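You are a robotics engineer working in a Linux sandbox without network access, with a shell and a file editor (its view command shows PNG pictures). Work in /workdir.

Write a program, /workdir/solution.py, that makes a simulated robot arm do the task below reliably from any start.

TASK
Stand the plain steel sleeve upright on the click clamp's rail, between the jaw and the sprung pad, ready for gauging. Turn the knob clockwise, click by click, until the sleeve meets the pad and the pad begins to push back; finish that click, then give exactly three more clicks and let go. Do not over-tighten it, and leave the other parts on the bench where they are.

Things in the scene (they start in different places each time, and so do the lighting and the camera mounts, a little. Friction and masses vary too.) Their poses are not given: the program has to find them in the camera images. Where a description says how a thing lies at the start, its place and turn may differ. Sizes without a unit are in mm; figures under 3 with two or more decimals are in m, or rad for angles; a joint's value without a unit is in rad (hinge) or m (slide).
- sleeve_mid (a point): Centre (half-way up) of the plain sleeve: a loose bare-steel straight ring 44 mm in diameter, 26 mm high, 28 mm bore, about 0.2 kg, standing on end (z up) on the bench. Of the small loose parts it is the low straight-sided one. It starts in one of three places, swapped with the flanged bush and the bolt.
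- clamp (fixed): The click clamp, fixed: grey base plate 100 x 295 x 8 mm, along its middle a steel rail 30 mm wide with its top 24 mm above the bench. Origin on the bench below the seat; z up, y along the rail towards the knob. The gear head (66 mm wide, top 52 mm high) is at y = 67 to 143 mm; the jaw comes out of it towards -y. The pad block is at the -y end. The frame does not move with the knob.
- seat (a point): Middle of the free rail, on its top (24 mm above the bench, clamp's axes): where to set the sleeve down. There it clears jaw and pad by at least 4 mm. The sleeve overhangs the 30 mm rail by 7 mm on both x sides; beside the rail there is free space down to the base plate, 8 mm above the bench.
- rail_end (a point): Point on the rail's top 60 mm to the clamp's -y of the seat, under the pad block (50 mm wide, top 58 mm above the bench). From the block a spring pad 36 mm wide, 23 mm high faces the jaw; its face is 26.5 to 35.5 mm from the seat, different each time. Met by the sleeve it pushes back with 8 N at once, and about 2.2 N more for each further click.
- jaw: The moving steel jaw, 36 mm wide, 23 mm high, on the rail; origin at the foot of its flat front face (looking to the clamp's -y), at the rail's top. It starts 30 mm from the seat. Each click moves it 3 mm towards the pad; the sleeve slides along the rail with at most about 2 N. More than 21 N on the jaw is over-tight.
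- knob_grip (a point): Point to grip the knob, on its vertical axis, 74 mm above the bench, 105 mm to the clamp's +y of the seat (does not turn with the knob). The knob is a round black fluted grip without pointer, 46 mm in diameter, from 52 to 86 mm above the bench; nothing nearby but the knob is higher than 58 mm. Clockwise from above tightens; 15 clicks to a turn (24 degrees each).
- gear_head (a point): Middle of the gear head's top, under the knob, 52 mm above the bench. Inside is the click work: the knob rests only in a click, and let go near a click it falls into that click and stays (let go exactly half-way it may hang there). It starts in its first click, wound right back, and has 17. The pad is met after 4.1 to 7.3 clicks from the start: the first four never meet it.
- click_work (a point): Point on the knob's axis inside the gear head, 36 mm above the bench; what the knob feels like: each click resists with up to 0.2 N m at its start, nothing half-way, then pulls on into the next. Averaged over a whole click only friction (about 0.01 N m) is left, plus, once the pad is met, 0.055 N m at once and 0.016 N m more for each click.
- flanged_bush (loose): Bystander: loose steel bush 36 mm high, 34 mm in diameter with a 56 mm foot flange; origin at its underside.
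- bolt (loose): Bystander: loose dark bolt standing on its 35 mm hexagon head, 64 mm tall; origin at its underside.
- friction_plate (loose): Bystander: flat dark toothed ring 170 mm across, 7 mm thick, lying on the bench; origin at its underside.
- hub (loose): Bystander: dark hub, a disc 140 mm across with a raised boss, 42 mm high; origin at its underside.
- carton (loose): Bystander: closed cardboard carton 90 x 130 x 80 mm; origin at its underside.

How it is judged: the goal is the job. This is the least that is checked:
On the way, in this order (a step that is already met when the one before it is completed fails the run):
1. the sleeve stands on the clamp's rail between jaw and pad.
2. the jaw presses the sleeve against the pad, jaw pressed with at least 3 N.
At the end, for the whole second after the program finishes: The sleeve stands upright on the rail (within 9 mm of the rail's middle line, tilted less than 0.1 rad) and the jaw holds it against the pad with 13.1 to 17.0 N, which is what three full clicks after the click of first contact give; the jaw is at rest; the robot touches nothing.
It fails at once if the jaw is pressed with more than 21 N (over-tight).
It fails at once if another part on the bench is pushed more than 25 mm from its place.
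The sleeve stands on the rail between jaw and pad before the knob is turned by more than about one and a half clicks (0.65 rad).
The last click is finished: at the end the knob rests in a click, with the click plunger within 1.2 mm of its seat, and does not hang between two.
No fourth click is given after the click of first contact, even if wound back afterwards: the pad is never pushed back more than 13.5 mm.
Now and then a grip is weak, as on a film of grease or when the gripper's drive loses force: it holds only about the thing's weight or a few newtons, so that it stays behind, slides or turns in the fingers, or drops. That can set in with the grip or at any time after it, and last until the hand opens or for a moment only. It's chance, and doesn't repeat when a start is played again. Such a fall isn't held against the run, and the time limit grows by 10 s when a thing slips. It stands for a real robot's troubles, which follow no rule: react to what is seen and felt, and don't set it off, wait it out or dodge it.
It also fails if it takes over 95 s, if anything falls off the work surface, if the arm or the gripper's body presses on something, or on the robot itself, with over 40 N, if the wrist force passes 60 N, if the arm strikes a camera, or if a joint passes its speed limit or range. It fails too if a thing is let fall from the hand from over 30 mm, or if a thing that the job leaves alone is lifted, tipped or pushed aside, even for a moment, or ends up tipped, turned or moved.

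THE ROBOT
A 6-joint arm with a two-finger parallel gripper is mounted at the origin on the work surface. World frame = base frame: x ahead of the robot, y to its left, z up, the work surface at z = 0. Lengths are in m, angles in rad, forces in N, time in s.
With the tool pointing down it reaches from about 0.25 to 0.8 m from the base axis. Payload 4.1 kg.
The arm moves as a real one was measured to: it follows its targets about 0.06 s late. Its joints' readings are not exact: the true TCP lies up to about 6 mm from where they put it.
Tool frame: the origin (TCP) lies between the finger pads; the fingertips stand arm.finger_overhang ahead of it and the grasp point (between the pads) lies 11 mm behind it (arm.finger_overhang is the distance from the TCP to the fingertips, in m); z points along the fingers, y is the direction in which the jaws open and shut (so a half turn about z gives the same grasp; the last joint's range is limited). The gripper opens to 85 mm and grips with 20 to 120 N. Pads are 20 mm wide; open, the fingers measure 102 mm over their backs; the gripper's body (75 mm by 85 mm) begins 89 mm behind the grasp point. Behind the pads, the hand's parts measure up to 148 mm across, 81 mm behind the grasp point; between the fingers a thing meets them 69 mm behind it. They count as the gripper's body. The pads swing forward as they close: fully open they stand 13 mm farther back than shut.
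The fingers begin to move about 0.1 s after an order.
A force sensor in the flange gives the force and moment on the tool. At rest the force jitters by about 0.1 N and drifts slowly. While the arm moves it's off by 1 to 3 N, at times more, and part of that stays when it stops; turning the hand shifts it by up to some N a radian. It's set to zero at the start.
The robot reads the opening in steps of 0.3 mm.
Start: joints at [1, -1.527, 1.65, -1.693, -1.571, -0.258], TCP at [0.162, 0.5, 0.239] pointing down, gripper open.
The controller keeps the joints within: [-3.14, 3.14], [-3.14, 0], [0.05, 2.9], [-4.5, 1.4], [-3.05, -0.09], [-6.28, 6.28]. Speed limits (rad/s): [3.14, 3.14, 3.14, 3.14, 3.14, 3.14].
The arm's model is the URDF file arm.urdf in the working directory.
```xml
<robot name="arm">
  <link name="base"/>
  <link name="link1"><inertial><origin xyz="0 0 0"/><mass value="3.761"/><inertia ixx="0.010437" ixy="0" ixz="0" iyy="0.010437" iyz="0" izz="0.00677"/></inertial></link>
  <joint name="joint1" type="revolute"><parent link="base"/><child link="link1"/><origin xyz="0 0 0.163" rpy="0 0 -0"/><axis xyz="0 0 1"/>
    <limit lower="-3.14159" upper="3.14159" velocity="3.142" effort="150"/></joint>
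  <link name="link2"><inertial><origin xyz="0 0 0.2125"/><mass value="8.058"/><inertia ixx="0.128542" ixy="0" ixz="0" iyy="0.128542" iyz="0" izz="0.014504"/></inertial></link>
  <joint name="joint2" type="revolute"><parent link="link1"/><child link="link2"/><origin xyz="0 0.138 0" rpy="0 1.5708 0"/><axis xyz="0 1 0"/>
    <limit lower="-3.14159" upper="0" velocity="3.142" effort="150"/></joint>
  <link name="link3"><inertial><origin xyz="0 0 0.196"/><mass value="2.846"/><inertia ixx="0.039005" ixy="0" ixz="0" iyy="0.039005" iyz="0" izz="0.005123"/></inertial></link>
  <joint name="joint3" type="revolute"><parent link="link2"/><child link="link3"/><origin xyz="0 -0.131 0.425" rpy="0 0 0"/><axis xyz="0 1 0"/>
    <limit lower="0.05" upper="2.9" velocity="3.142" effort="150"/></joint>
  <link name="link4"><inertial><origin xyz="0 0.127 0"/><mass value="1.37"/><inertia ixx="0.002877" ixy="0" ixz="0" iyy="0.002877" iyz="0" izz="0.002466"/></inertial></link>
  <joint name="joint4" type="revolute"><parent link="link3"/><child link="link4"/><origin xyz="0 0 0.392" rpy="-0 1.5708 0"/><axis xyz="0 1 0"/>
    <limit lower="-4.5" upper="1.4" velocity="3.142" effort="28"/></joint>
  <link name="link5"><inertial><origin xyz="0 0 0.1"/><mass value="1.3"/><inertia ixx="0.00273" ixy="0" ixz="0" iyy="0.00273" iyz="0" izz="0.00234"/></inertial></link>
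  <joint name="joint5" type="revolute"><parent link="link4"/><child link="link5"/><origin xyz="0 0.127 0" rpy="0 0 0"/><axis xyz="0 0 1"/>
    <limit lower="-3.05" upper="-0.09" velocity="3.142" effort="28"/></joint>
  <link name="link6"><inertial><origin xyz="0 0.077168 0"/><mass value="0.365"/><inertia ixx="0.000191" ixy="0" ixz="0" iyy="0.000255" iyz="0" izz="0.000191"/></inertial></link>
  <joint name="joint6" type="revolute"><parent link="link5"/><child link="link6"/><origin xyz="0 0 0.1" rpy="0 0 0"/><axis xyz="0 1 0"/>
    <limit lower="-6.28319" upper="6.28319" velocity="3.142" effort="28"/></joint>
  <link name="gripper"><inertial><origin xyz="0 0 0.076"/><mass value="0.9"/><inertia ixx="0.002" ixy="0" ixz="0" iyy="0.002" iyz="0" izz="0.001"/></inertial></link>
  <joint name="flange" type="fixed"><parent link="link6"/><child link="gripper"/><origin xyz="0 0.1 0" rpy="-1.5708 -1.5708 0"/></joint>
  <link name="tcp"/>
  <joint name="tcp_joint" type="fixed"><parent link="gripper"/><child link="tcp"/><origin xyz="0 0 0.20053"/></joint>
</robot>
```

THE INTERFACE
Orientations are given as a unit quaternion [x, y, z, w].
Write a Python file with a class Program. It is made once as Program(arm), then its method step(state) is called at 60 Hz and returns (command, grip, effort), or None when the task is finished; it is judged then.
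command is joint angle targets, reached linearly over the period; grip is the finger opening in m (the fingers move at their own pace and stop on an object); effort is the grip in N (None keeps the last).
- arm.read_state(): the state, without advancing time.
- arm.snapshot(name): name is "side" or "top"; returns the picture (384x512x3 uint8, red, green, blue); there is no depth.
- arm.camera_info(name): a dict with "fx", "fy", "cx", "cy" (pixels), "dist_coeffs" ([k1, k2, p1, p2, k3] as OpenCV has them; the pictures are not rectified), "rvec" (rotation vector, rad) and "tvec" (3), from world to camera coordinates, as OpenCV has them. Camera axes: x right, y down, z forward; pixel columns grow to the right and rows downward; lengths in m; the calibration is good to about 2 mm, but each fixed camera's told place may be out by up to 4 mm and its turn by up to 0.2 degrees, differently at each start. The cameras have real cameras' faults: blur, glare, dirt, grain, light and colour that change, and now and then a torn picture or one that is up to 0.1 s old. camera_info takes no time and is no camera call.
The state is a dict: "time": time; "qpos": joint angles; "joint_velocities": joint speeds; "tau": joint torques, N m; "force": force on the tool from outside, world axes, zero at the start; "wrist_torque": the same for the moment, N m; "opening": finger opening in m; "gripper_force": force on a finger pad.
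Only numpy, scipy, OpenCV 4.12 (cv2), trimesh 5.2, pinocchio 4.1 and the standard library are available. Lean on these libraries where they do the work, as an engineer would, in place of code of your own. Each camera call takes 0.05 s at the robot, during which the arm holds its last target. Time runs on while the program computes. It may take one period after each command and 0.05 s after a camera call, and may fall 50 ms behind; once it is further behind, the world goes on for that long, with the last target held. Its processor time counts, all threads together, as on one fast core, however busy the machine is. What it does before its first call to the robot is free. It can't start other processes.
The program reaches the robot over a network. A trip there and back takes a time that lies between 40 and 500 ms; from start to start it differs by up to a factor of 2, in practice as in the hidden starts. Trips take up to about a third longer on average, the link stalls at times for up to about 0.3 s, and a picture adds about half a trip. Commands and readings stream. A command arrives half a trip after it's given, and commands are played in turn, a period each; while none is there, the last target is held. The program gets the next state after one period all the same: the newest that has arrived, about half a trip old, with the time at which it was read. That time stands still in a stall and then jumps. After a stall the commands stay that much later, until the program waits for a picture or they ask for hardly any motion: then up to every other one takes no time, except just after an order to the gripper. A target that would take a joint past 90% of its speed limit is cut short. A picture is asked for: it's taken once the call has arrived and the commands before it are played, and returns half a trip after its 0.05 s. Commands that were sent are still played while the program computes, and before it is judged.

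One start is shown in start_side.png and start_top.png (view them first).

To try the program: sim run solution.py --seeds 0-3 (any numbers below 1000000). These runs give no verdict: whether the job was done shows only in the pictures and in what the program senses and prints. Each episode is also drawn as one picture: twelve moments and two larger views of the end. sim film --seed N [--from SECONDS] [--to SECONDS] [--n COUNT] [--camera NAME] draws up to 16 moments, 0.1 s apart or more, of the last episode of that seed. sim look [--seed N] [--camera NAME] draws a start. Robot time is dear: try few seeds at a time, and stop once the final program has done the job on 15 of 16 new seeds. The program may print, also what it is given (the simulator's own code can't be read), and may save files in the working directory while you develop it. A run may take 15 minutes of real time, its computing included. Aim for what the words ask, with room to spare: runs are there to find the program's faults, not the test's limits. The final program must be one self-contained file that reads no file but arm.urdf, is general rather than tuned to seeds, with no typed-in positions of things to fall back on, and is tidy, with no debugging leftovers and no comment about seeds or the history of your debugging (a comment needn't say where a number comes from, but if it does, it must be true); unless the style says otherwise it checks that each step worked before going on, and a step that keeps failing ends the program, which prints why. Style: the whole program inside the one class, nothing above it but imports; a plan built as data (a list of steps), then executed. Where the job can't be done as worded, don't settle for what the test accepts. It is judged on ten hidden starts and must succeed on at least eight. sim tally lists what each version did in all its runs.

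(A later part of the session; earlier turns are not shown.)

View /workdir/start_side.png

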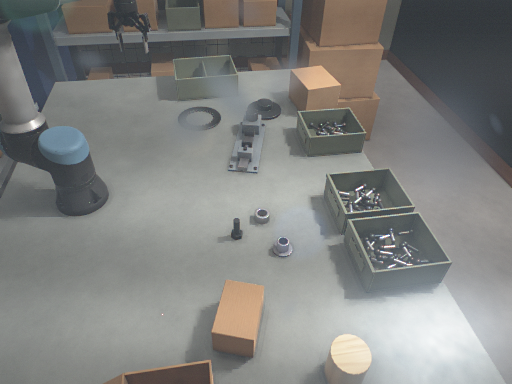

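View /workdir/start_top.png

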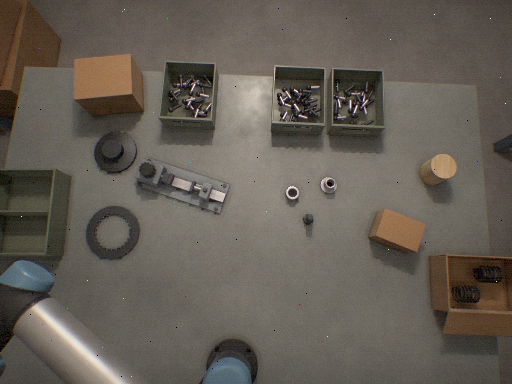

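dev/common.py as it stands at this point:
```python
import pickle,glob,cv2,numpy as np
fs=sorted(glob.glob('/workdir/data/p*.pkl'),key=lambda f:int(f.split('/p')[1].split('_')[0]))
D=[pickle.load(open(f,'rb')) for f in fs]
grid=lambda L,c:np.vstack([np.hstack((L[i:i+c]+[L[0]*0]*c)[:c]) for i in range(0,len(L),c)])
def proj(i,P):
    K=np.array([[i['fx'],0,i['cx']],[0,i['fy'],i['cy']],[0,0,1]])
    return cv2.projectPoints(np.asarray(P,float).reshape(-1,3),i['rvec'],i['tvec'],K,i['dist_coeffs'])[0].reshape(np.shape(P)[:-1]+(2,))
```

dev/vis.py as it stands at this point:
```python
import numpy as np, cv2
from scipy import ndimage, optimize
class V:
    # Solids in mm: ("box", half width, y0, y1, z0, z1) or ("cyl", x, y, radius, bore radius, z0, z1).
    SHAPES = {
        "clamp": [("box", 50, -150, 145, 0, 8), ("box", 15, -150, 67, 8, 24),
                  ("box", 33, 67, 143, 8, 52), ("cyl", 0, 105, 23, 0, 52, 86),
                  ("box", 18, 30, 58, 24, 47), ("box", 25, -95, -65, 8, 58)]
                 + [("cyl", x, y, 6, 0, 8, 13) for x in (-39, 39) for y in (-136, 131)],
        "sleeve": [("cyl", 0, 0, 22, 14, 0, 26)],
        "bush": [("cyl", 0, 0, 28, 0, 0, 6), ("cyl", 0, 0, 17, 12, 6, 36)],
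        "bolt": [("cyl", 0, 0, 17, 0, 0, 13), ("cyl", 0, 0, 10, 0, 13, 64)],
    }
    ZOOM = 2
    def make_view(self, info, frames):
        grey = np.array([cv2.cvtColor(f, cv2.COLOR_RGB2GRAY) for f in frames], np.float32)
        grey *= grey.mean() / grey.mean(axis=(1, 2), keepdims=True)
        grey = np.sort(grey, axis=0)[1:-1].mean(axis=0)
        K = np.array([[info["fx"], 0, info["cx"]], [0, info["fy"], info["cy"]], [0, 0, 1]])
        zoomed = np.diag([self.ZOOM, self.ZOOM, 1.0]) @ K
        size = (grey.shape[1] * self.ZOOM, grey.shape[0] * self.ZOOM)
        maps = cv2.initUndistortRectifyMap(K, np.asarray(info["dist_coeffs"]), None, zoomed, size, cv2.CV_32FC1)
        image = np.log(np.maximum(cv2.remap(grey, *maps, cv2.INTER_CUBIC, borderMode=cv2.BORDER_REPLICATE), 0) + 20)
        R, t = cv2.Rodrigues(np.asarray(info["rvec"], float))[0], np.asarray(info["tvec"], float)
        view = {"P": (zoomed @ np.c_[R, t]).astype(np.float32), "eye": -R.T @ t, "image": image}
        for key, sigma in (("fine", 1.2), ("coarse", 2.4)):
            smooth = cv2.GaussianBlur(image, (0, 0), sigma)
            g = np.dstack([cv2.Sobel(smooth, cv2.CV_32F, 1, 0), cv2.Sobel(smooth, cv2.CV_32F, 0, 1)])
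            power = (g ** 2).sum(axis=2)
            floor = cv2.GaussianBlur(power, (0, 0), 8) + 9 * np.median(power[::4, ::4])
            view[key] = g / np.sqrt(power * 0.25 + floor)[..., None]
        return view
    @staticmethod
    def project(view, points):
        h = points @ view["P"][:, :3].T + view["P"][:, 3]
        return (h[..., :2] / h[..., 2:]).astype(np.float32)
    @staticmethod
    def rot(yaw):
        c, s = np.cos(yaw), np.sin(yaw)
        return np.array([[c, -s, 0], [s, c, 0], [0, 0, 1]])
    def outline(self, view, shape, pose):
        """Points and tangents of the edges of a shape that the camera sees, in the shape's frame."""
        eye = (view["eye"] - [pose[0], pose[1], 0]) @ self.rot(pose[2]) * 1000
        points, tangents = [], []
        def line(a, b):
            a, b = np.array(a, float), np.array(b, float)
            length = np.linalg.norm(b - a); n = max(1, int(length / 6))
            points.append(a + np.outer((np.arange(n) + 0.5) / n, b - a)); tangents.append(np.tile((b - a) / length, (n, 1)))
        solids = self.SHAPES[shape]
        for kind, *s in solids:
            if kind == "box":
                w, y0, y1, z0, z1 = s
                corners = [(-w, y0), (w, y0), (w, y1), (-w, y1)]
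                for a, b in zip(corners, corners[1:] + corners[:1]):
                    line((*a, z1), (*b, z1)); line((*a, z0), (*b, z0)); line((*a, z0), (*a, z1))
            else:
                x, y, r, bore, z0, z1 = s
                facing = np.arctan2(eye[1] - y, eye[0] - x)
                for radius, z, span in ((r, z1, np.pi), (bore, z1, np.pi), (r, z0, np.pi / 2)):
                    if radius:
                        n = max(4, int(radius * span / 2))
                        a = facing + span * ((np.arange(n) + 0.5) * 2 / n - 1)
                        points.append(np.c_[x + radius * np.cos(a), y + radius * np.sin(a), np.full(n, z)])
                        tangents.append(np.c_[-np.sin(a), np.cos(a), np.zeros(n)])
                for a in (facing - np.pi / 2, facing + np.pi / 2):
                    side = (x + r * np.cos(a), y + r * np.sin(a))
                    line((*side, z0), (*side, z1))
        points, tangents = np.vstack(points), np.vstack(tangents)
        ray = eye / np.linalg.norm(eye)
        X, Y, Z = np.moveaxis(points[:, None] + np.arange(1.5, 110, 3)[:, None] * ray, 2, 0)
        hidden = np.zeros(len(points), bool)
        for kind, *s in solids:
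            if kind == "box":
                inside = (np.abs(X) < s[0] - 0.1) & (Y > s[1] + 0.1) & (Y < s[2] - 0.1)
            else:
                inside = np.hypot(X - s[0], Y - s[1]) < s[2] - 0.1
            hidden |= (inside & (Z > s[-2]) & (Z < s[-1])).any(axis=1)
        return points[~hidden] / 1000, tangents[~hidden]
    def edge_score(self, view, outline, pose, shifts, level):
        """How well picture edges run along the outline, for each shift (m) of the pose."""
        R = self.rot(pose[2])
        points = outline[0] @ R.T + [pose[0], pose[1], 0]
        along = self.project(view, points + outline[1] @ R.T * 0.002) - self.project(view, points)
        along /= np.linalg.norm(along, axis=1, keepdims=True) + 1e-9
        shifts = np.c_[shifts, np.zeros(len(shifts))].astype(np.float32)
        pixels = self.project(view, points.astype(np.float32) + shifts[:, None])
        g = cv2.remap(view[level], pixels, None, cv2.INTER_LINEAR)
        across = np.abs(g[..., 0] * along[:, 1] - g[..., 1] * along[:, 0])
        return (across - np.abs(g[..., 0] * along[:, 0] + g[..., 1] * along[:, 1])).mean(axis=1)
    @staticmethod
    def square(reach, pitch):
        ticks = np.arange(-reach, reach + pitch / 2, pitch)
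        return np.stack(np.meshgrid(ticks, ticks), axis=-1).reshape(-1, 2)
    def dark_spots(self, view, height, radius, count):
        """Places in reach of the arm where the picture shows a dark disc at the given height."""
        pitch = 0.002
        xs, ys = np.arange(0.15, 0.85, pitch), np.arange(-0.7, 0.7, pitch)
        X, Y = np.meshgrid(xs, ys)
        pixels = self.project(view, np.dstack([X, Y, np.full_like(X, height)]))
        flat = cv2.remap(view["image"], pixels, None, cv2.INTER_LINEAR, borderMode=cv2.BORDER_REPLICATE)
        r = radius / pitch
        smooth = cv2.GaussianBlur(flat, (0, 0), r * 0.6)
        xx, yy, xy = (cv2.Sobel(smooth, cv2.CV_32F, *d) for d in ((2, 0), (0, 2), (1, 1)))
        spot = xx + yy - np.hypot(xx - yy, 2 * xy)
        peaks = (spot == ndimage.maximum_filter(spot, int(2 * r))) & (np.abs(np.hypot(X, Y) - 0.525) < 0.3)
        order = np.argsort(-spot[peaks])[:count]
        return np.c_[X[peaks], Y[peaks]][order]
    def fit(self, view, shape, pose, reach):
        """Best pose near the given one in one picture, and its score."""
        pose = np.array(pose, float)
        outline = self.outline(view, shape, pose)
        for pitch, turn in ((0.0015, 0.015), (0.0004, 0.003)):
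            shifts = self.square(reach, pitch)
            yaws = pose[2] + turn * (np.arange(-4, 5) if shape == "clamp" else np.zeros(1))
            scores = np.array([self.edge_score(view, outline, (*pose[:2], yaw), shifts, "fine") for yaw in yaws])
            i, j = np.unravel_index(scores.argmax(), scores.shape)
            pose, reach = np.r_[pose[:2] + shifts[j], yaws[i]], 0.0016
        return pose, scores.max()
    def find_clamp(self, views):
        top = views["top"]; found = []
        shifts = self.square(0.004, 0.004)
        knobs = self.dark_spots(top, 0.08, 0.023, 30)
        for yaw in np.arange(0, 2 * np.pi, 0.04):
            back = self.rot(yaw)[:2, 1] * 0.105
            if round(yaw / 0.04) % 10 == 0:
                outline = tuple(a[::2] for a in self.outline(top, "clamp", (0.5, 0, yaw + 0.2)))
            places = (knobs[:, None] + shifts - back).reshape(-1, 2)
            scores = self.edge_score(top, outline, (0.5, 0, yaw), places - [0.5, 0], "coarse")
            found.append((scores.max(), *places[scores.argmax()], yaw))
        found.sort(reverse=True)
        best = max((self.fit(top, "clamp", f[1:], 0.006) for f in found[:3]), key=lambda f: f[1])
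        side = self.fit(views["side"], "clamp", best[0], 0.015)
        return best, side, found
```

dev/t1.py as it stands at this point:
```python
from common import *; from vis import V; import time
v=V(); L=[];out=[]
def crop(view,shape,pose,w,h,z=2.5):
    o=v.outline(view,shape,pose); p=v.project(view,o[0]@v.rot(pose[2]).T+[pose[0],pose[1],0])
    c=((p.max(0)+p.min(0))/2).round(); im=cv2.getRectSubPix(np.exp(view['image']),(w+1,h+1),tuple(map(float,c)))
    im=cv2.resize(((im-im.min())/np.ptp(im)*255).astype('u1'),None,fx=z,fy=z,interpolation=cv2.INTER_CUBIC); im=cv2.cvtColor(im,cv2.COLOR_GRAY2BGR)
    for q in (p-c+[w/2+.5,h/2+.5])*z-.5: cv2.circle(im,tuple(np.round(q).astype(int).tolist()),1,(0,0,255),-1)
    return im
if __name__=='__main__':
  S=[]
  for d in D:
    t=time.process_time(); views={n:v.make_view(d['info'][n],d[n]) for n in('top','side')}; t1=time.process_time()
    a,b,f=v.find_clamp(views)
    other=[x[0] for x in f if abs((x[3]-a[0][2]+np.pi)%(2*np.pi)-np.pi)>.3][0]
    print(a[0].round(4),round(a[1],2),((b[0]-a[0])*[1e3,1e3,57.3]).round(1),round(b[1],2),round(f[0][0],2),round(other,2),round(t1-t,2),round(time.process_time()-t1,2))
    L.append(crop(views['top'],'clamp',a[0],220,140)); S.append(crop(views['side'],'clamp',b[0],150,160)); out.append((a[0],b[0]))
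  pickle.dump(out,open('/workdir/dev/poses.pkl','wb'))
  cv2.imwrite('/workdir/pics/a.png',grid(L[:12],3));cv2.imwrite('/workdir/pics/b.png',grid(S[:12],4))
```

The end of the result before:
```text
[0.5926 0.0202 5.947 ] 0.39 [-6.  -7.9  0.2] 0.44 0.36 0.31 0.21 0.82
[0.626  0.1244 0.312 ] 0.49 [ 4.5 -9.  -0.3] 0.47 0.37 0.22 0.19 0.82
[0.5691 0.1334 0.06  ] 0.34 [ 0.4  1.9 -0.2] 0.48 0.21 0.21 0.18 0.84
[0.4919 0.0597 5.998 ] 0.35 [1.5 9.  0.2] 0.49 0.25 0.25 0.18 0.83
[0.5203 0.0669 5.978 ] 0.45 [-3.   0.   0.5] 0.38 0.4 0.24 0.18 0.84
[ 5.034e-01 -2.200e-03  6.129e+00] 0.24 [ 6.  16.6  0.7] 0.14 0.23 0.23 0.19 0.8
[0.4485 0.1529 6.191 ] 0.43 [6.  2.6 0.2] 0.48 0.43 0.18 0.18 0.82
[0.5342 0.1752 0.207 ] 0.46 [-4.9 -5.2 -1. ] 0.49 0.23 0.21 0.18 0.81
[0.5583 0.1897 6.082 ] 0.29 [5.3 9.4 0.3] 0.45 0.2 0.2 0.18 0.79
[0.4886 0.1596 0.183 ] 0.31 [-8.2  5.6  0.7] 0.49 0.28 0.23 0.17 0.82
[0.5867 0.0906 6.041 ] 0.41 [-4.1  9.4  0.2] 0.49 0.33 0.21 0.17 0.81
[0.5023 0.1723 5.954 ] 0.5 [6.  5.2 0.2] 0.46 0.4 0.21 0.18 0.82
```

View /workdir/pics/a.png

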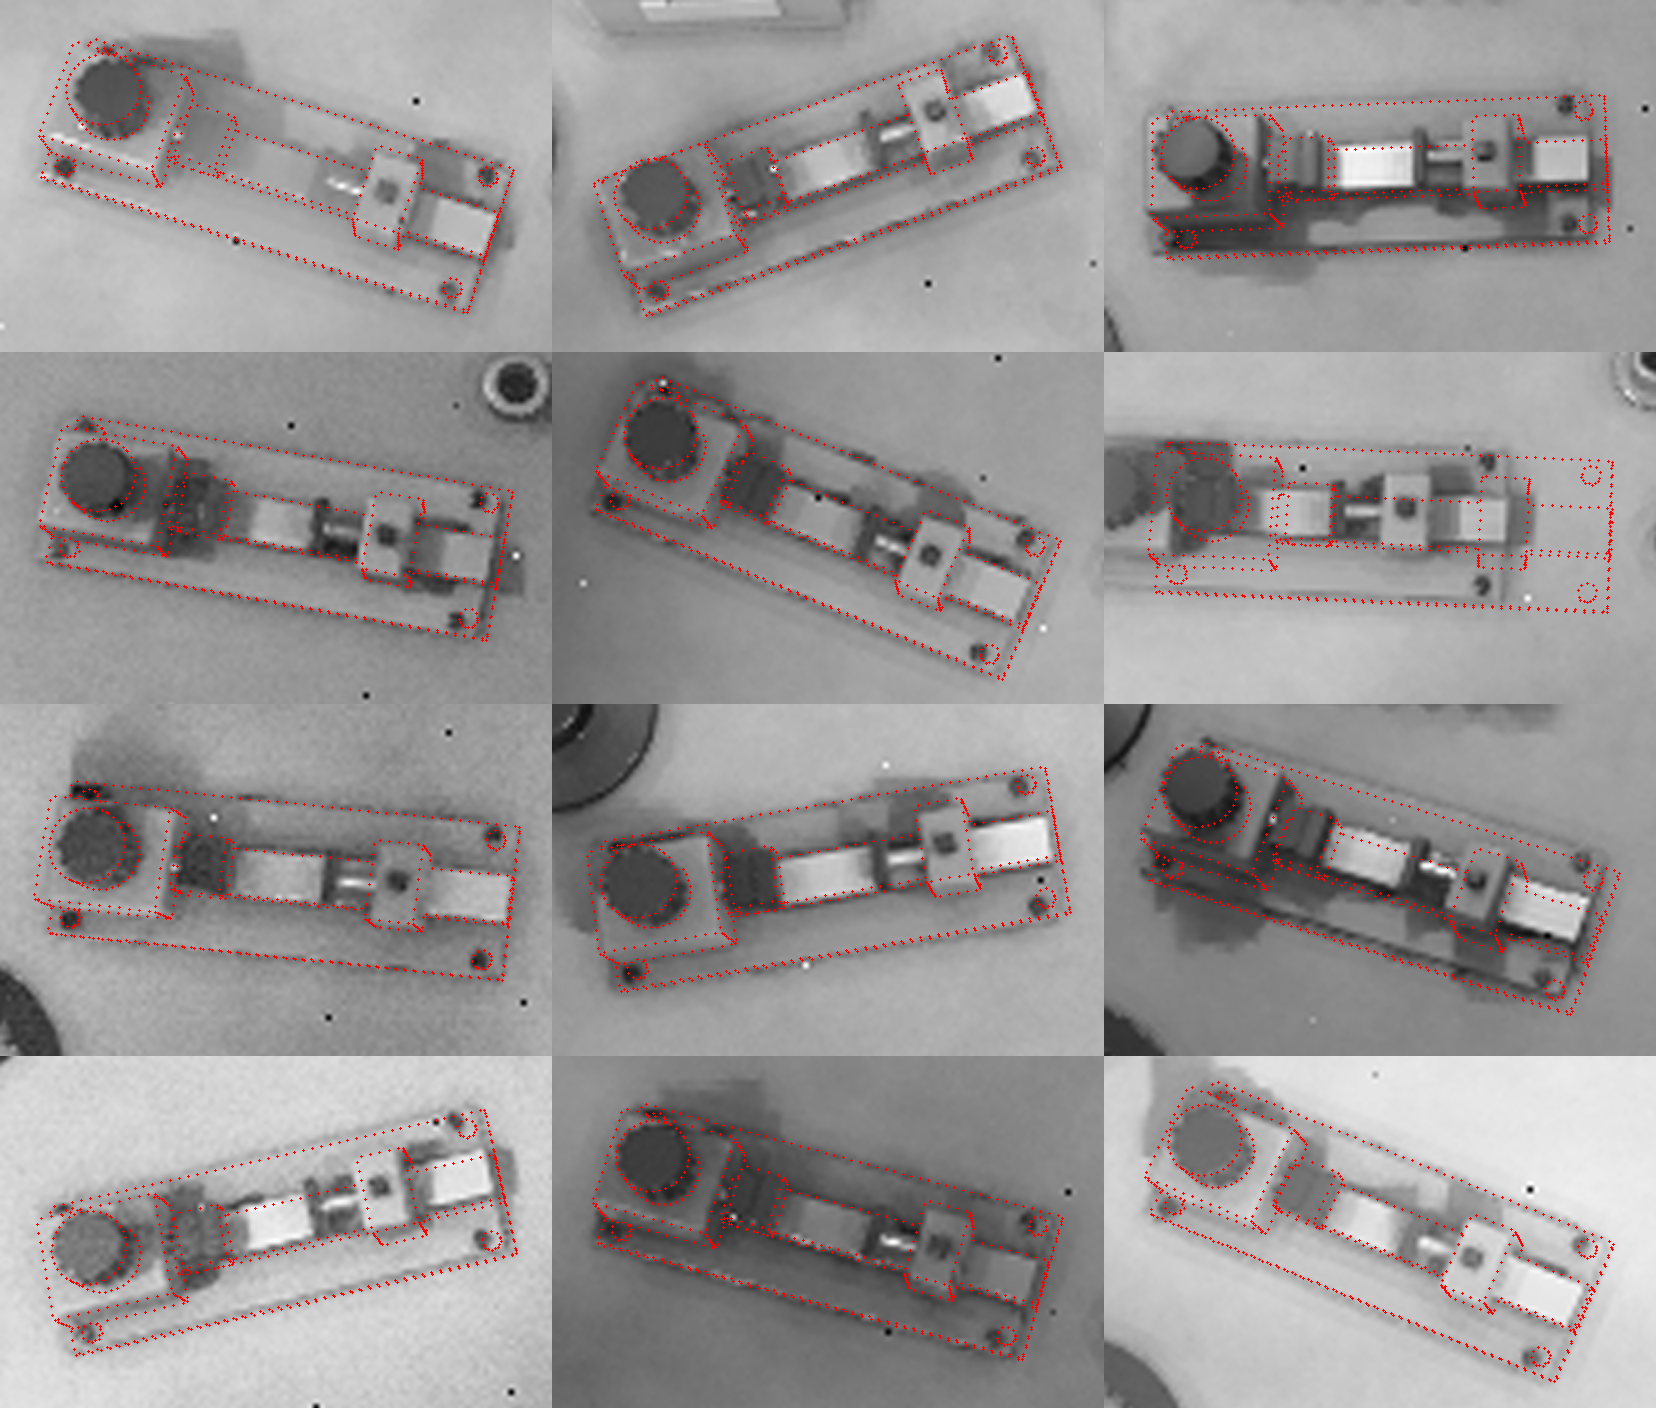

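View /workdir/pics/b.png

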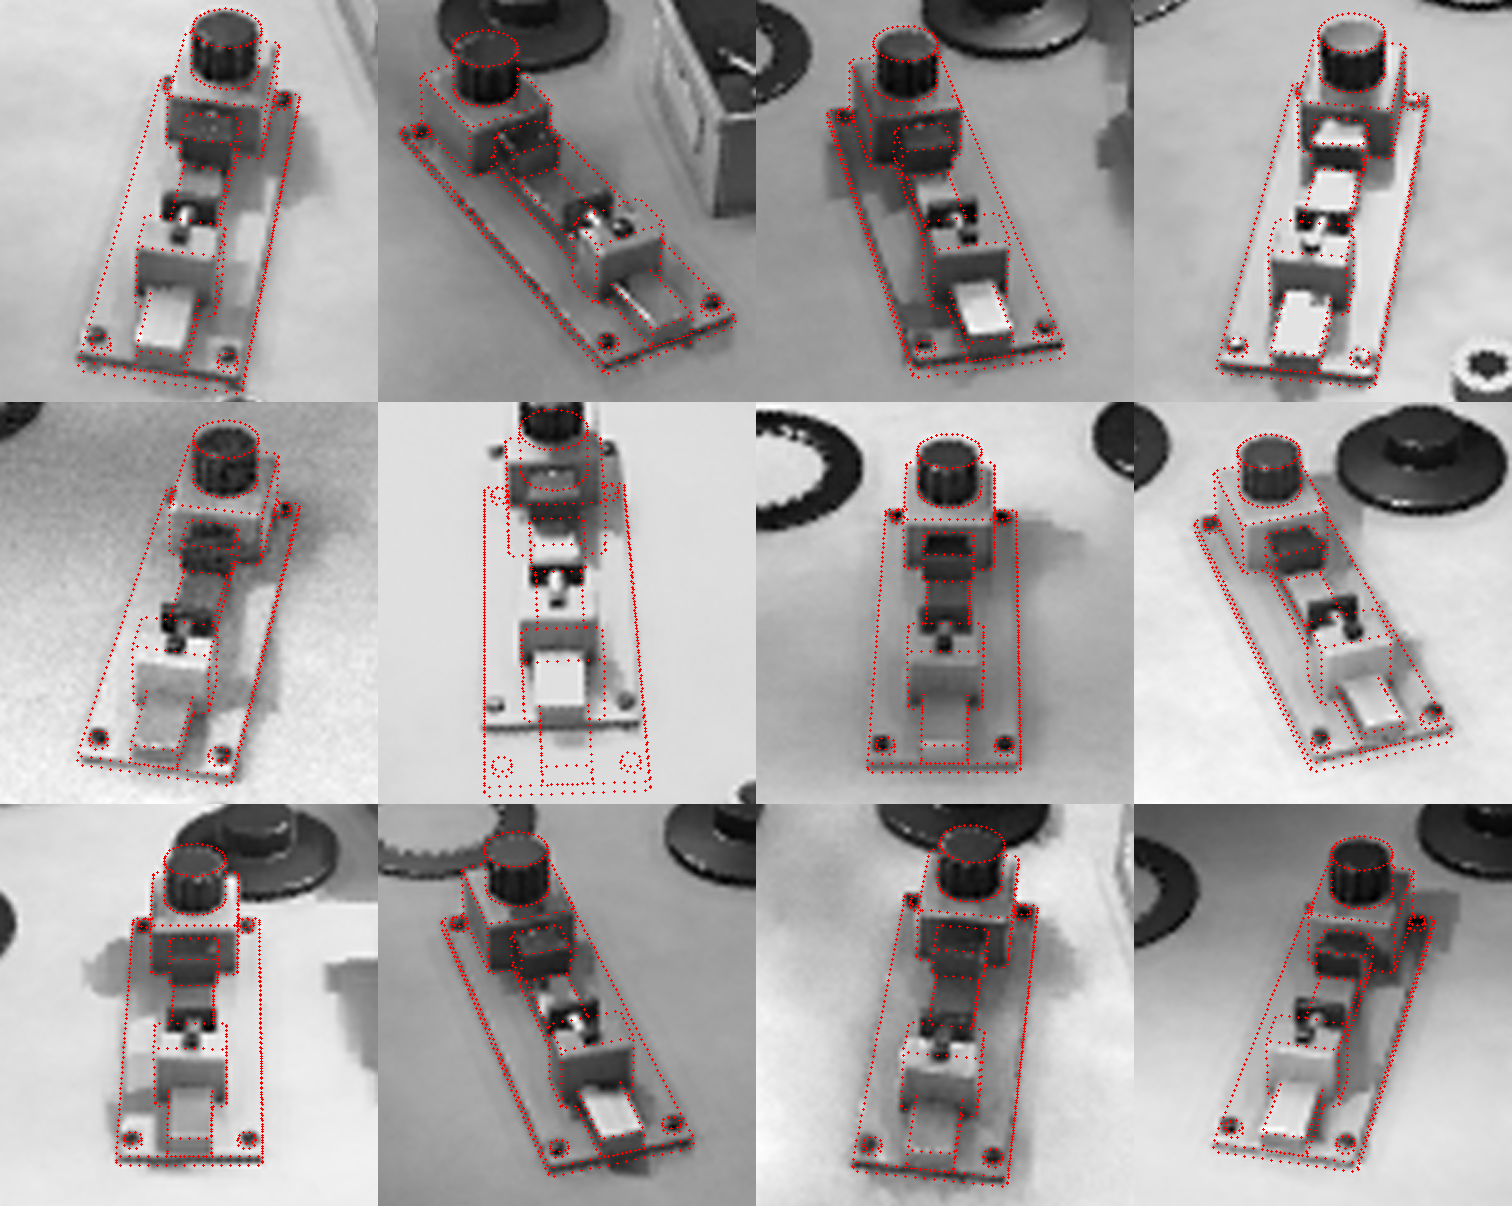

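```bash
cd /workdir; python3 - <<'E'
s=open('dev/vis.py').read()
a=s.index('    def fit(self')
s=s[:a]+'''    def fit(self, view, shape, pose, reach):
        """Best pose near the given one in one picture, and its score."""
        pose = np.array(pose, float)
        outline = self.outline(view, shape, pose)
        for pitch, turn, level in ((0.003, 0.025, "coarse"), (0.0012, 0.008, "fine"), (0.0004, 0.003, "fine")):
            shifts = self.square(reach, pitch)
            yaws = pose[2] + turn * (np.arange(-2, 3) if shape == "clamp" else np.zeros(1))
            scores = np.array([self.edge_score(view, outline, (*pose[:2], yaw), shifts, level) for yaw in yaws])
            i, j = np.unravel_index(scores.argmax(), scores.shape)
            pose, reach = np.r_[pose[:2] + shifts[j], yaws[i]], pitch * 1.2
        return pose, scores.max()
    def find_clamp(self, views):
        guesses = []
        for view in views.values():
            knobs = self.dark_spots(view, 0.07, 0.023, 25)
            middle, shifts, found = knobs.mean(axis=0), self.square(0.006, 0.006), []
            for sector in np.arange(0, 2 * np.pi, np.pi / 6):
                outline = tuple(a[::2] for a in self.outline(view, "clamp", (*middle, sector)))
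                for yaw in sector + np.arange(-5, 5) * np.pi / 60:
                    places = (knobs[:, None] + shifts).reshape(-1, 2) - self.rot(yaw)[:2, 1] * 0.105
                    scores = self.edge_score(view, outline, (*middle, yaw), places - middle, "coarse")
                    found.append((scores.max(), *places[scores.argmax()], yaw))
            guesses += [f[1:] for f in sorted(found, reverse=True)[:2]]
        fits = [[self.fit(view, "clamp", guess, 0.024) for view in views.values()] for guess in guesses]
        best = max(fits, key=lambda pair: sum(score for _, score in pair))
        return best[0], best[1], [round(sum(s for _, s in p), 2) for p in fits]
'''
open('dev/vis.py','w').write(s)
s=open('dev/t1.py').read()
s=s.replace("    other=[x[0] for x in f if abs((x[3]-a[0][2]+np.pi)%(2*np.pi)-np.pi)>.3][0]\n","").replace("round(f[0][0],2),round(other,2)","np.array(f)")
open('dev/t1.py','w').write(s)
E
OMP_NUM_THREADS=1 python3 dev/t1.py
cat > dev/t2.py <<'E'
from common import *; from vis import V
v=V(); poses=pickle.load(open('/workdir/dev/poses.pkl','rb'))
VS=[[v.make_view(d['info'][n],d[n]) for n in('top','side')] for d in D]
p=dict(p0=-150,p1=145,r0=-150,j1=58,jz=47,b0=-95,b1=-65,sx=39,sy0=-136,sy1=131,sr=6,sz=13,kr=23,ky=-80,kz=63,kk=5)
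def shp(p): return [("box",50,p['p0'],p['p1'],0,8),("box",15,p['r0'],67,8,24),("box",33,67,143,8,52),("cyl",0,105,p['kr'],0,52,86),("box",18,30,p['j1'],24,p['jz']),("box",25,p['b0'],p['b1'],8,58),("cyl",0,p['ky'],p['kk'],0,58,p['kz'])]+[("cyl",x,y,p['sr'],0,8,p['sz']) for x in(-p['sx'],p['sx']) for y in(p['sy0'],p['sy1'])]
def tot(p):
    V.SHAPES['clamp']=shp(p)
    return np.mean([v.edge_score(w,v.outline(w,'clamp',q),q,np.zeros((1,2)),'fine')[0] for ws,qs in zip(VS,poses) for w,q in zip(ws,qs)])
for it in range(2):
    for k in p:
        ds=[-3,-2,-1,0,1,2,3] if k not in('sr','kk','kr') else [-1,0,1]
        sc=[tot({**p,k:p[k]+d}) for d in ds]; p[k]+=ds[int(np.argmax(sc))]
    print(p,tot(p))
    poses=[[v.fit(w,'clamp',q,0.006)[0] for w,q in zip(ws,qs)] for ws,qs in zip(VS,poses)]
E
OMP_NUM_THREADS=1 python3 dev/t2.py
```

```text
[0.5925 0.0201 5.9447] 0.39 [-6.  -8.   0.3] 0.44 [0.83 0.82 0.56 0.82] 0.21 1.2
[0.6256 0.1241 0.3172] 0.47 [ 5.  -8.4 -0.6] 0.47 [0.94 0.86 0.89 0.83] 0.2 1.16
[0.5737 0.1409 0.0674] 0.49 [-4.  -5.8 -0.7] 0.48 [0.95 0.96 0.96 0.96] 0.18 1.09
[0.4939 0.0657 5.988 ] 0.45 [-1.2 -0.8  0.6] 0.5 [0.94 0.61 0.95 0.5 ] 0.18 1.12
[0.5147 0.0693 5.98  ] 0.43 [ 2.6 -2.6  0.3] 0.38 [0.81 0.75 0.63 0.41] 0.18 1.09
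[ 0.5139  0.0609 -0.1601] 0.44 [2.6 4.4 0.8] 0.43 [0.16 0.18 0.41 0.87] 0.18 1.09
[ 0.4484  0.1527 -0.0927] 0.43 [6.  2.8 0.3] 0.48 [0.91 0.87 0.91 0.4 ] 0.19 1.06
[0.5342 0.1755 0.2074] 0.46 [-4.4 -5.2 -0.4] 0.49 [0.94 0.95 0.95 0.95] 0.17 1.04
[ 0.563   0.1955 -0.1898] 0.41 [ 0.6  3.2 -0.3] 0.46 [0.86 0.86 0.86 0.23] 0.18 1.03
[0.4926 0.1661 0.1931] 0.42 [-13.4  -5.8   0. ] 0.46 [0.87 0.88 0.85 0.87] 0.17 1.11
[ 0.5866  0.0907 -0.2418] 0.41 [-4.   9.6  0.1] 0.49 [0.9  0.9  0.63 0.9 ] 0.18 1.13
[0.4979 0.1735 5.9357] 0.45 [10.4  4.4  1.1] 0.46 [0.86 0.91 0.51 0.87] 0.18 1.12
{'p0': -150, 'p1': 144, 'r0': -149, 'j1': 59, 'jz': 47, 'b0': -95, 'b1': -67, 'sx': 41, 'sy0': -133, 'sy1': 131, 'sr': 7, 'sz': 12, 'kr': 22, 'ky': -83, 'kz': 60, 'kk': 6} 0.4661242
{'p0': -149, 'p1': 144, 'r0': -149, 'j1': 59, 'jz': 47, 'b0': -96, 'b1': -67, 'sx': 41, 'sy0': -132, 'sy1': 132, 'sr': 7, 'sz': 11, 'kr': 22, 'ky': -83, 'kz': 58, 'kk': 5} nan
/workdir/dev/vis.py:48: RuntimeWarning: invalid value encountered in divide
  points.append(a + np.outer((np.arange(n) + 0.5) / n, b - a)); tangents.append(np.tile((b - a) / length, (n, 1)))
```

```bash
cd /workdir; python3 - <<'E'
s=open('dev/vis.py').read()
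s=s.replace('''("box", 50, -150, 145, 0, 8), ("box", 15, -150, 67, 8, 24)''','''("box", 50, -150, 145, 0, 8), ("box", 15, -149, 67, 8, 24)''').replace('("box", 25, -95, -65, 8, 58)','("box", 25, -95, -67, 8, 58)').replace('30, 58, 24','30, 59, 24').replace('(x, y, 6','XX').replace('''x, y, 6, 0, 8, 13) for x in (-39, 39) for y in (-136, 131)''','''x, y, 6.5, 0, 8, 12) for x in (-40, 40) for y in (-133, 132)''')
s=s.replace('((0.003, 0.025, "coarse"), (0.0012, 0.008, "fine"), (0.0004, 0.003, "fine"))','((0.002, 0.02, "fine"), (0.0008, 0.008, "fine"), (0.0004, 0.003, "fine"))').replace('pitch * 1.2','pitch * 2')
s=s.replace('self.square(0.006, 0.006), []','self.square(0.014, 0.007), []').replace("0.023, 25)","0.023, 20)").replace("guess, 0.024","guess, 0.02")
s+='''    def find_parts(self, views, bias):
        res=[]
        for spot in self.dark_spots(views["top"], 0.026, 0.013, 40):
            r={}
            for shape in ("sleeve","bush","bolt"):
                a,sa=self.fit(views["top"],shape,(*spot,0),0.008)
                b,sb=self.fit(views["side"],shape,a+[*bias,0],0.004)
                r[shape]=(a,b,sa,sb)
            res.append(r)
        return res
'''
open('dev/vis.py','w').write(s)
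E
export OMP_NUM_THREADS=1; python3 dev/t1.py
cat > dev/t3.py <<'E'
from t1 import *
poses=pickle.load(open('/workdir/dev/poses.pkl','rb'));L=[]
for d,(a,b) in zip(D,poses):
    views={n:v.make_view(d['info'][n],d[n]) for n in('top','side')};t=time.process_time()
    res=v.find_parts(views,(b-a)[:2]);print('--',time.process_time()-t)
    for sh in('sleeve','bush','bolt'):
        o=sorted(range(len(res)),key=lambda i:-sum(res[i][sh][2:]));r=res[o[0]]
        print(sh,o[0],r[sh][0][:2].round(3),((r[sh][1]-r[sh][0]-b+a)[:2]*1e3).round(1),{k:np.round(x[2:],2).astype(float).round(2).tolist() for k,x in r.items()},[round(float(sum(res[i][sh][2:])),2) for i in o[:4]])
        L+=[crop(views['top'],sh,r[sh][0],44,44,3),crop(views['side'],sh,r[sh][1],44,44,3)]
cv2.imwrite('/workdir/pics/a.png',grid(L,12))
E
python3 dev/t3.py
```

View /workdir/pics/a.png

```text
[0.5924 0.0188 5.9447] 0.42 [-6.  -6.8  0.4] 0.46 [0.88 0.88 0.88 0.88] 0.21 2.16
[0.6262 0.1244 0.3148] 0.53 [  5.2 -11.6  -0.5] 0.49 [1.01 1.02 0.56 0.56] 0.19 2.11
[0.5735 0.1411 0.0604] 0.51 [-4.  -6.8 -0.3] 0.49 [1.   1.   1.01 1.  ] 0.18 2.24
[0.4934 0.0645 5.992 ] 0.47 [-0.8  0.   0.3] 0.5 [0.62 0.97 0.97 0.97] 0.18 2.31
[0.5206 0.0681 5.981 ] 0.5 [-3.6 -2.   0.5] 0.41 [0.91 0.89 0.91 0.89] 0.19 2.2
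[ 0.5182  0.0611 -0.1491] 0.51 [-2.4  0.8  0.2] 0.44 [0.18 0.13 0.95 0.39] 0.19 2.22
[ 0.4486  0.1512 -0.0897] 0.5 [5.6 3.6 0. ] 0.5 [1.   0.99 1.   0.99] 0.18 2.22
[0.5342 0.1765 0.1984] 0.54 [-3.2 -4.8  0.3] 0.52 [0.53 0.53 1.06 1.06] 0.19 2.23
[ 0.567   0.1949 -0.1944] 0.49 [-3.6  3.2  0. ] 0.48 [0.97 0.96 0.2  0.97] 0.18 2.25
[0.4926 0.1657 0.1894] 0.41 [-12.   -1.6   0.3] 0.5 [0.52 0.52 0.91 0.91] 0.19 2.18
[ 0.5868  0.0912 -0.2468] 0.46 [-4.4  8.4  0.5] 0.51 [0.97 0.93 0.97 0.35] 0.18 2.17
[0.5026 0.1734 5.9567] 0.55 [5.2 3.6 0. ] 0.48 [1.03 1.03 1.03 1.03] 0.18 2.19
-- 0.387543371
sleeve 0 [ 0.493 -0.31 ] [1.2 4.8] {'sleeve': [0.92, 0.91], 'bush': [0.58, 0.49], 'bolt': [0.54, 0.23]} [1.84, 0.75, 0.69, 0.62]
bush 0 [ 0.492 -0.312] [ 3.2 -4. ] {'sleeve': [0.92, 0.91], 'bush': [0.58, 0.49], 'bolt': [0.54, 0.23]} [1.06, 1.03, 0.68, 0.63]
bolt 5 [ 0.482 -0.212] [1.2 5.6] {'sleeve': [0.5, 0.24], 'bush': [0.48, 0.12], 'bolt': [0.7, 0.69]} [1.39, 0.77, 0.72, 0.67]
-- 0.380942431
sleeve 1 [ 0.526 -0.196] [0. 2.] {'sleeve': [0.79, 0.79], 'bush': [0.56, 0.45], 'bolt': [0.58, 0.17]} [1.57, 0.8, 0.77, 0.62]
bush 0 [ 0.508 -0.3  ] [-2.8 -0.4] {'sleeve': [0.46, 0.34], 'bush': [0.44, 0.66], 'bolt': [0.51, 0.21]} [1.1, 1.01, 0.68, 0.62]
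bolt 3 [ 0.592 -0.217] [0.8 3.6] {'sleeve': [0.46, 0.31], 'bush': [0.38, 0.17], 'bolt': [0.62, 0.76]} [1.37, 0.75, 0.72, 0.65]
-- 0.38162026400000015
sleeve 1 [ 0.5   -0.146] [3.6 5.2] {'sleeve': [0.8, 0.89], 'bush': [0.54, 0.52], 'bolt': [0.7, 0.19]} [1.69, 0.77, 0.65, 0.6]
bush 0 [ 0.474 -0.311] [5.2 6.8] {'sleeve': [0.39, 0.37], 'bush': [0.47, 0.74], 'bolt': [0.55, 0.42]} [1.21, 1.07, 0.55, 0.54]
bolt 2 [ 0.584 -0.173] [-0.4 -6.8] {'sleeve': [0.43, 0.13], 'bush': [0.38, 0.09], 'bolt': [0.66, 0.52]} [1.18, 0.97, 0.89, 0.65]
-- 0.381559384
sleeve 1 [ 0.566 -0.108] [2.8 3.2] {'sleeve': [0.86, 0.7], 'bush': [0.51, 0.45], 'bolt': [0.53, 0.2]} [1.55, 0.8, 0.62, 0.59]
bush 0 [ 0.55  -0.333] [6. 4.] {'sleeve': [0.38, 0.42], 'bush': [0.45, 0.74], 'bolt': [0.41, 0.41]} [1.19, 0.96, 0.63, 0.62]
bolt 7 [ 0.436 -0.169] [3.2 4.4] {'sleeve': [0.47, 0.15], 'bush': [0.39, 0.23], 'bolt': [0.66, 0.64]} [1.3, 0.82, 0.73, 0.69]
-- 0.3739710669999998
sleeve 1 [ 0.507 -0.149] [ 2. -4.] {'sleeve': [0.81, 0.73], 'bush': [0.56, 0.4], 'bolt': [0.62, 0.3]} [1.54, 0.87, 0.85, 0.83]
bush 0 [ 0.45  -0.216] [ 2.  -7.6] {'sleeve': [0.46, 0.33], 'bush': [0.48, 0.59], 'bolt': [0.57, 0.2]} [1.07, 0.97, 0.57, 0.52]
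bolt 2 [ 0.501 -0.335] [ 2. -4.] {'sleeve': [0.46, 0.16], 'bush': [0.41, 0.16], 'bolt': [0.56, 0.67]} [1.23, 0.92, 0.77, 0.61]
-- 0.379476425
sleeve 1 [ 0.473 -0.201] [2.4 0.4] {'sleeve': [0.69, 0.74], 'bush': [0.47, 0.4], 'bolt': [0.52, 0.31]} [1.44, 0.75, 0.68, 0.63]
bush 0 [ 0.588 -0.194] [6.  0.8] {'sleeve': [0.43, 0.25], 'bush': [0.49, 0.57], 'bolt': [0.46, 0.34]} [1.07, 0.87, 0.71, 0.65]
bolt 2 [ 0.504 -0.329] [2.8 1.2] {'sleeve': [0.47, 0.1], 'bush': [0.41, 0.19], 'bolt': [0.71, 0.6]} [1.31, 0.83, 0.8, 0.68]
-- 0.3864935589999998
sleeve 1 [ 0.526 -0.236] [-2.  -0.4] {'sleeve': [0.8, 0.76], 'bush': [0.57, 0.25], 'bolt': [0.56, 0.35]} [1.56, 0.83, 0.67, 0.65]
bush 0 [ 0.464 -0.358] [-3.2 -0.8] {'sleeve': [0.48, 0.34], 'bush': [0.48, 0.57], 'bolt': [0.5, 0.2]} [1.05, 0.82, 0.62, 0.6]
bolt 8 [ 0.468 -0.195] [-2.4 -0.4] {'sleeve': [0.45, 0.11], 'bush': [0.42, 0.21], 'bolt': [0.68, 0.66]} [1.34, 0.91, 0.7, 0.65]
-- 0.3955119059999994
sleeve 1 [ 0.545 -0.304] [2.4 3.6] {'sleeve': [0.91, 0.81], 'bush': [0.53, 0.48], 'bolt': [0.53, 0.25]} [1.71, 1.05, 0.83, 0.78]
bush 0 [ 0.461 -0.352] [3.6 4.8] {'sleeve': [0.45, 0.3], 'bush': [0.5, 0.53], 'bolt': [0.49, 0.23]} [1.03, 1.01, 0.61, 0.57]
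bolt 5 [ 0.604 -0.213] [3.2 4.8] {'sleeve': [0.53, 0.26], 'bush': [0.38, 0.19], 'bolt': [0.66, 0.73]} [1.39, 0.78, 0.71, 0.68]
-- 0.39020546099999986
sleeve 1 [ 0.376 -0.265] [ 1.2 -1.2] {'sleeve': [0.8, 0.74], 'bush': [0.53, 0.45], 'bolt': [0.68, 0.32]} [1.54, 0.7, 0.57, 0.54]
bush 0 [ 0.516 -0.348] [ 2.  -2.4] {'sleeve': [0.37, 0.33], 'bush': [0.46, 0.54], 'bolt': [0.42, 0.31]} [1.0, 0.98, 0.55, 0.51]
bolt 2 [ 0.579 -0.245] [ 1.6 -0.4] {'sleeve': [0.42, 0.11], 'bush': [0.36, 0.18], 'bolt': [0.7, 0.68]} [1.38, 1.0, 0.73, 0.61]
-- 0.3851175919999994
sleeve 1 [ 0.478 -0.292] [4.  1.6] {'sleeve': [0.81, 0.95], 'bush': [0.54, 0.43], 'bolt': [0.55, 0.36]} [1.75, 0.81, 0.68, 0.62]
bush 0 [ 0.521 -0.222] [8. 4.] {'sleeve': [0.4, 0.41], 'bush': [0.38, 0.77], 'bolt': [0.45, 0.21]} [1.15, 0.96, 0.73, 0.54]
bolt 8 [ 0.409 -0.189] [3.6 2.4] {'sleeve': [0.49, 0.18], 'bush': [0.49, 0.25], 'bolt': [0.66, 0.65]} [1.32, 0.92, 0.66, 0.58]
-- 0.3851766329999995
sleeve 7 [ 0.523 -0.122] [-0.8 -5.6] {'sleeve': [0.74, 0.77], 'bush': [0.54, 0.39], 'bolt': [0.62, 0.33]} [1.51, 0.87, 0.61, 0.6]
bush 0 [ 0.51  -0.353] [-2.4 -7.2] {'sleeve': [0.53, 0.34], 'bush': [0.51, 0.61], 'bolt': [0.57, 0.36]} [1.12, 0.93, 0.65, 0.61]
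bolt 4 [ 0.57 -0.23] [ 1.2 -3.6] {'sleeve': [0.46, 0.12], 'bush': [0.42, 0.19], 'bolt': [0.63, 0.73]} [1.36, 0.95, 0.93, 0.68]
-- 0.383675191
sleeve 1 [ 0.4   -0.402] [-0.8 -3.2] {'sleeve': [0.89, 0.8], 'bush': [0.52, 0.37], 'bolt': [0.52, 0.39]} [1.69, 0.92, 0.92, 0.78]
bush 0 [ 0.588 -0.228] [ 0.4 -6.4] {'sleeve': [0.45, 0.33], 'bush': [0.38, 0.6], 'bolt': [0.43, 0.2]} [0.98, 0.89, 0.63, 0.56]
bolt 2 [ 0.498 -0.207] [ 0.4 -1.2] {'sleeve': [0.5, 0.16], 'bush': [0.45, 0.18], 'bolt': [0.65, 0.71]} [1.36, 0.91, 0.65, 0.64]
```

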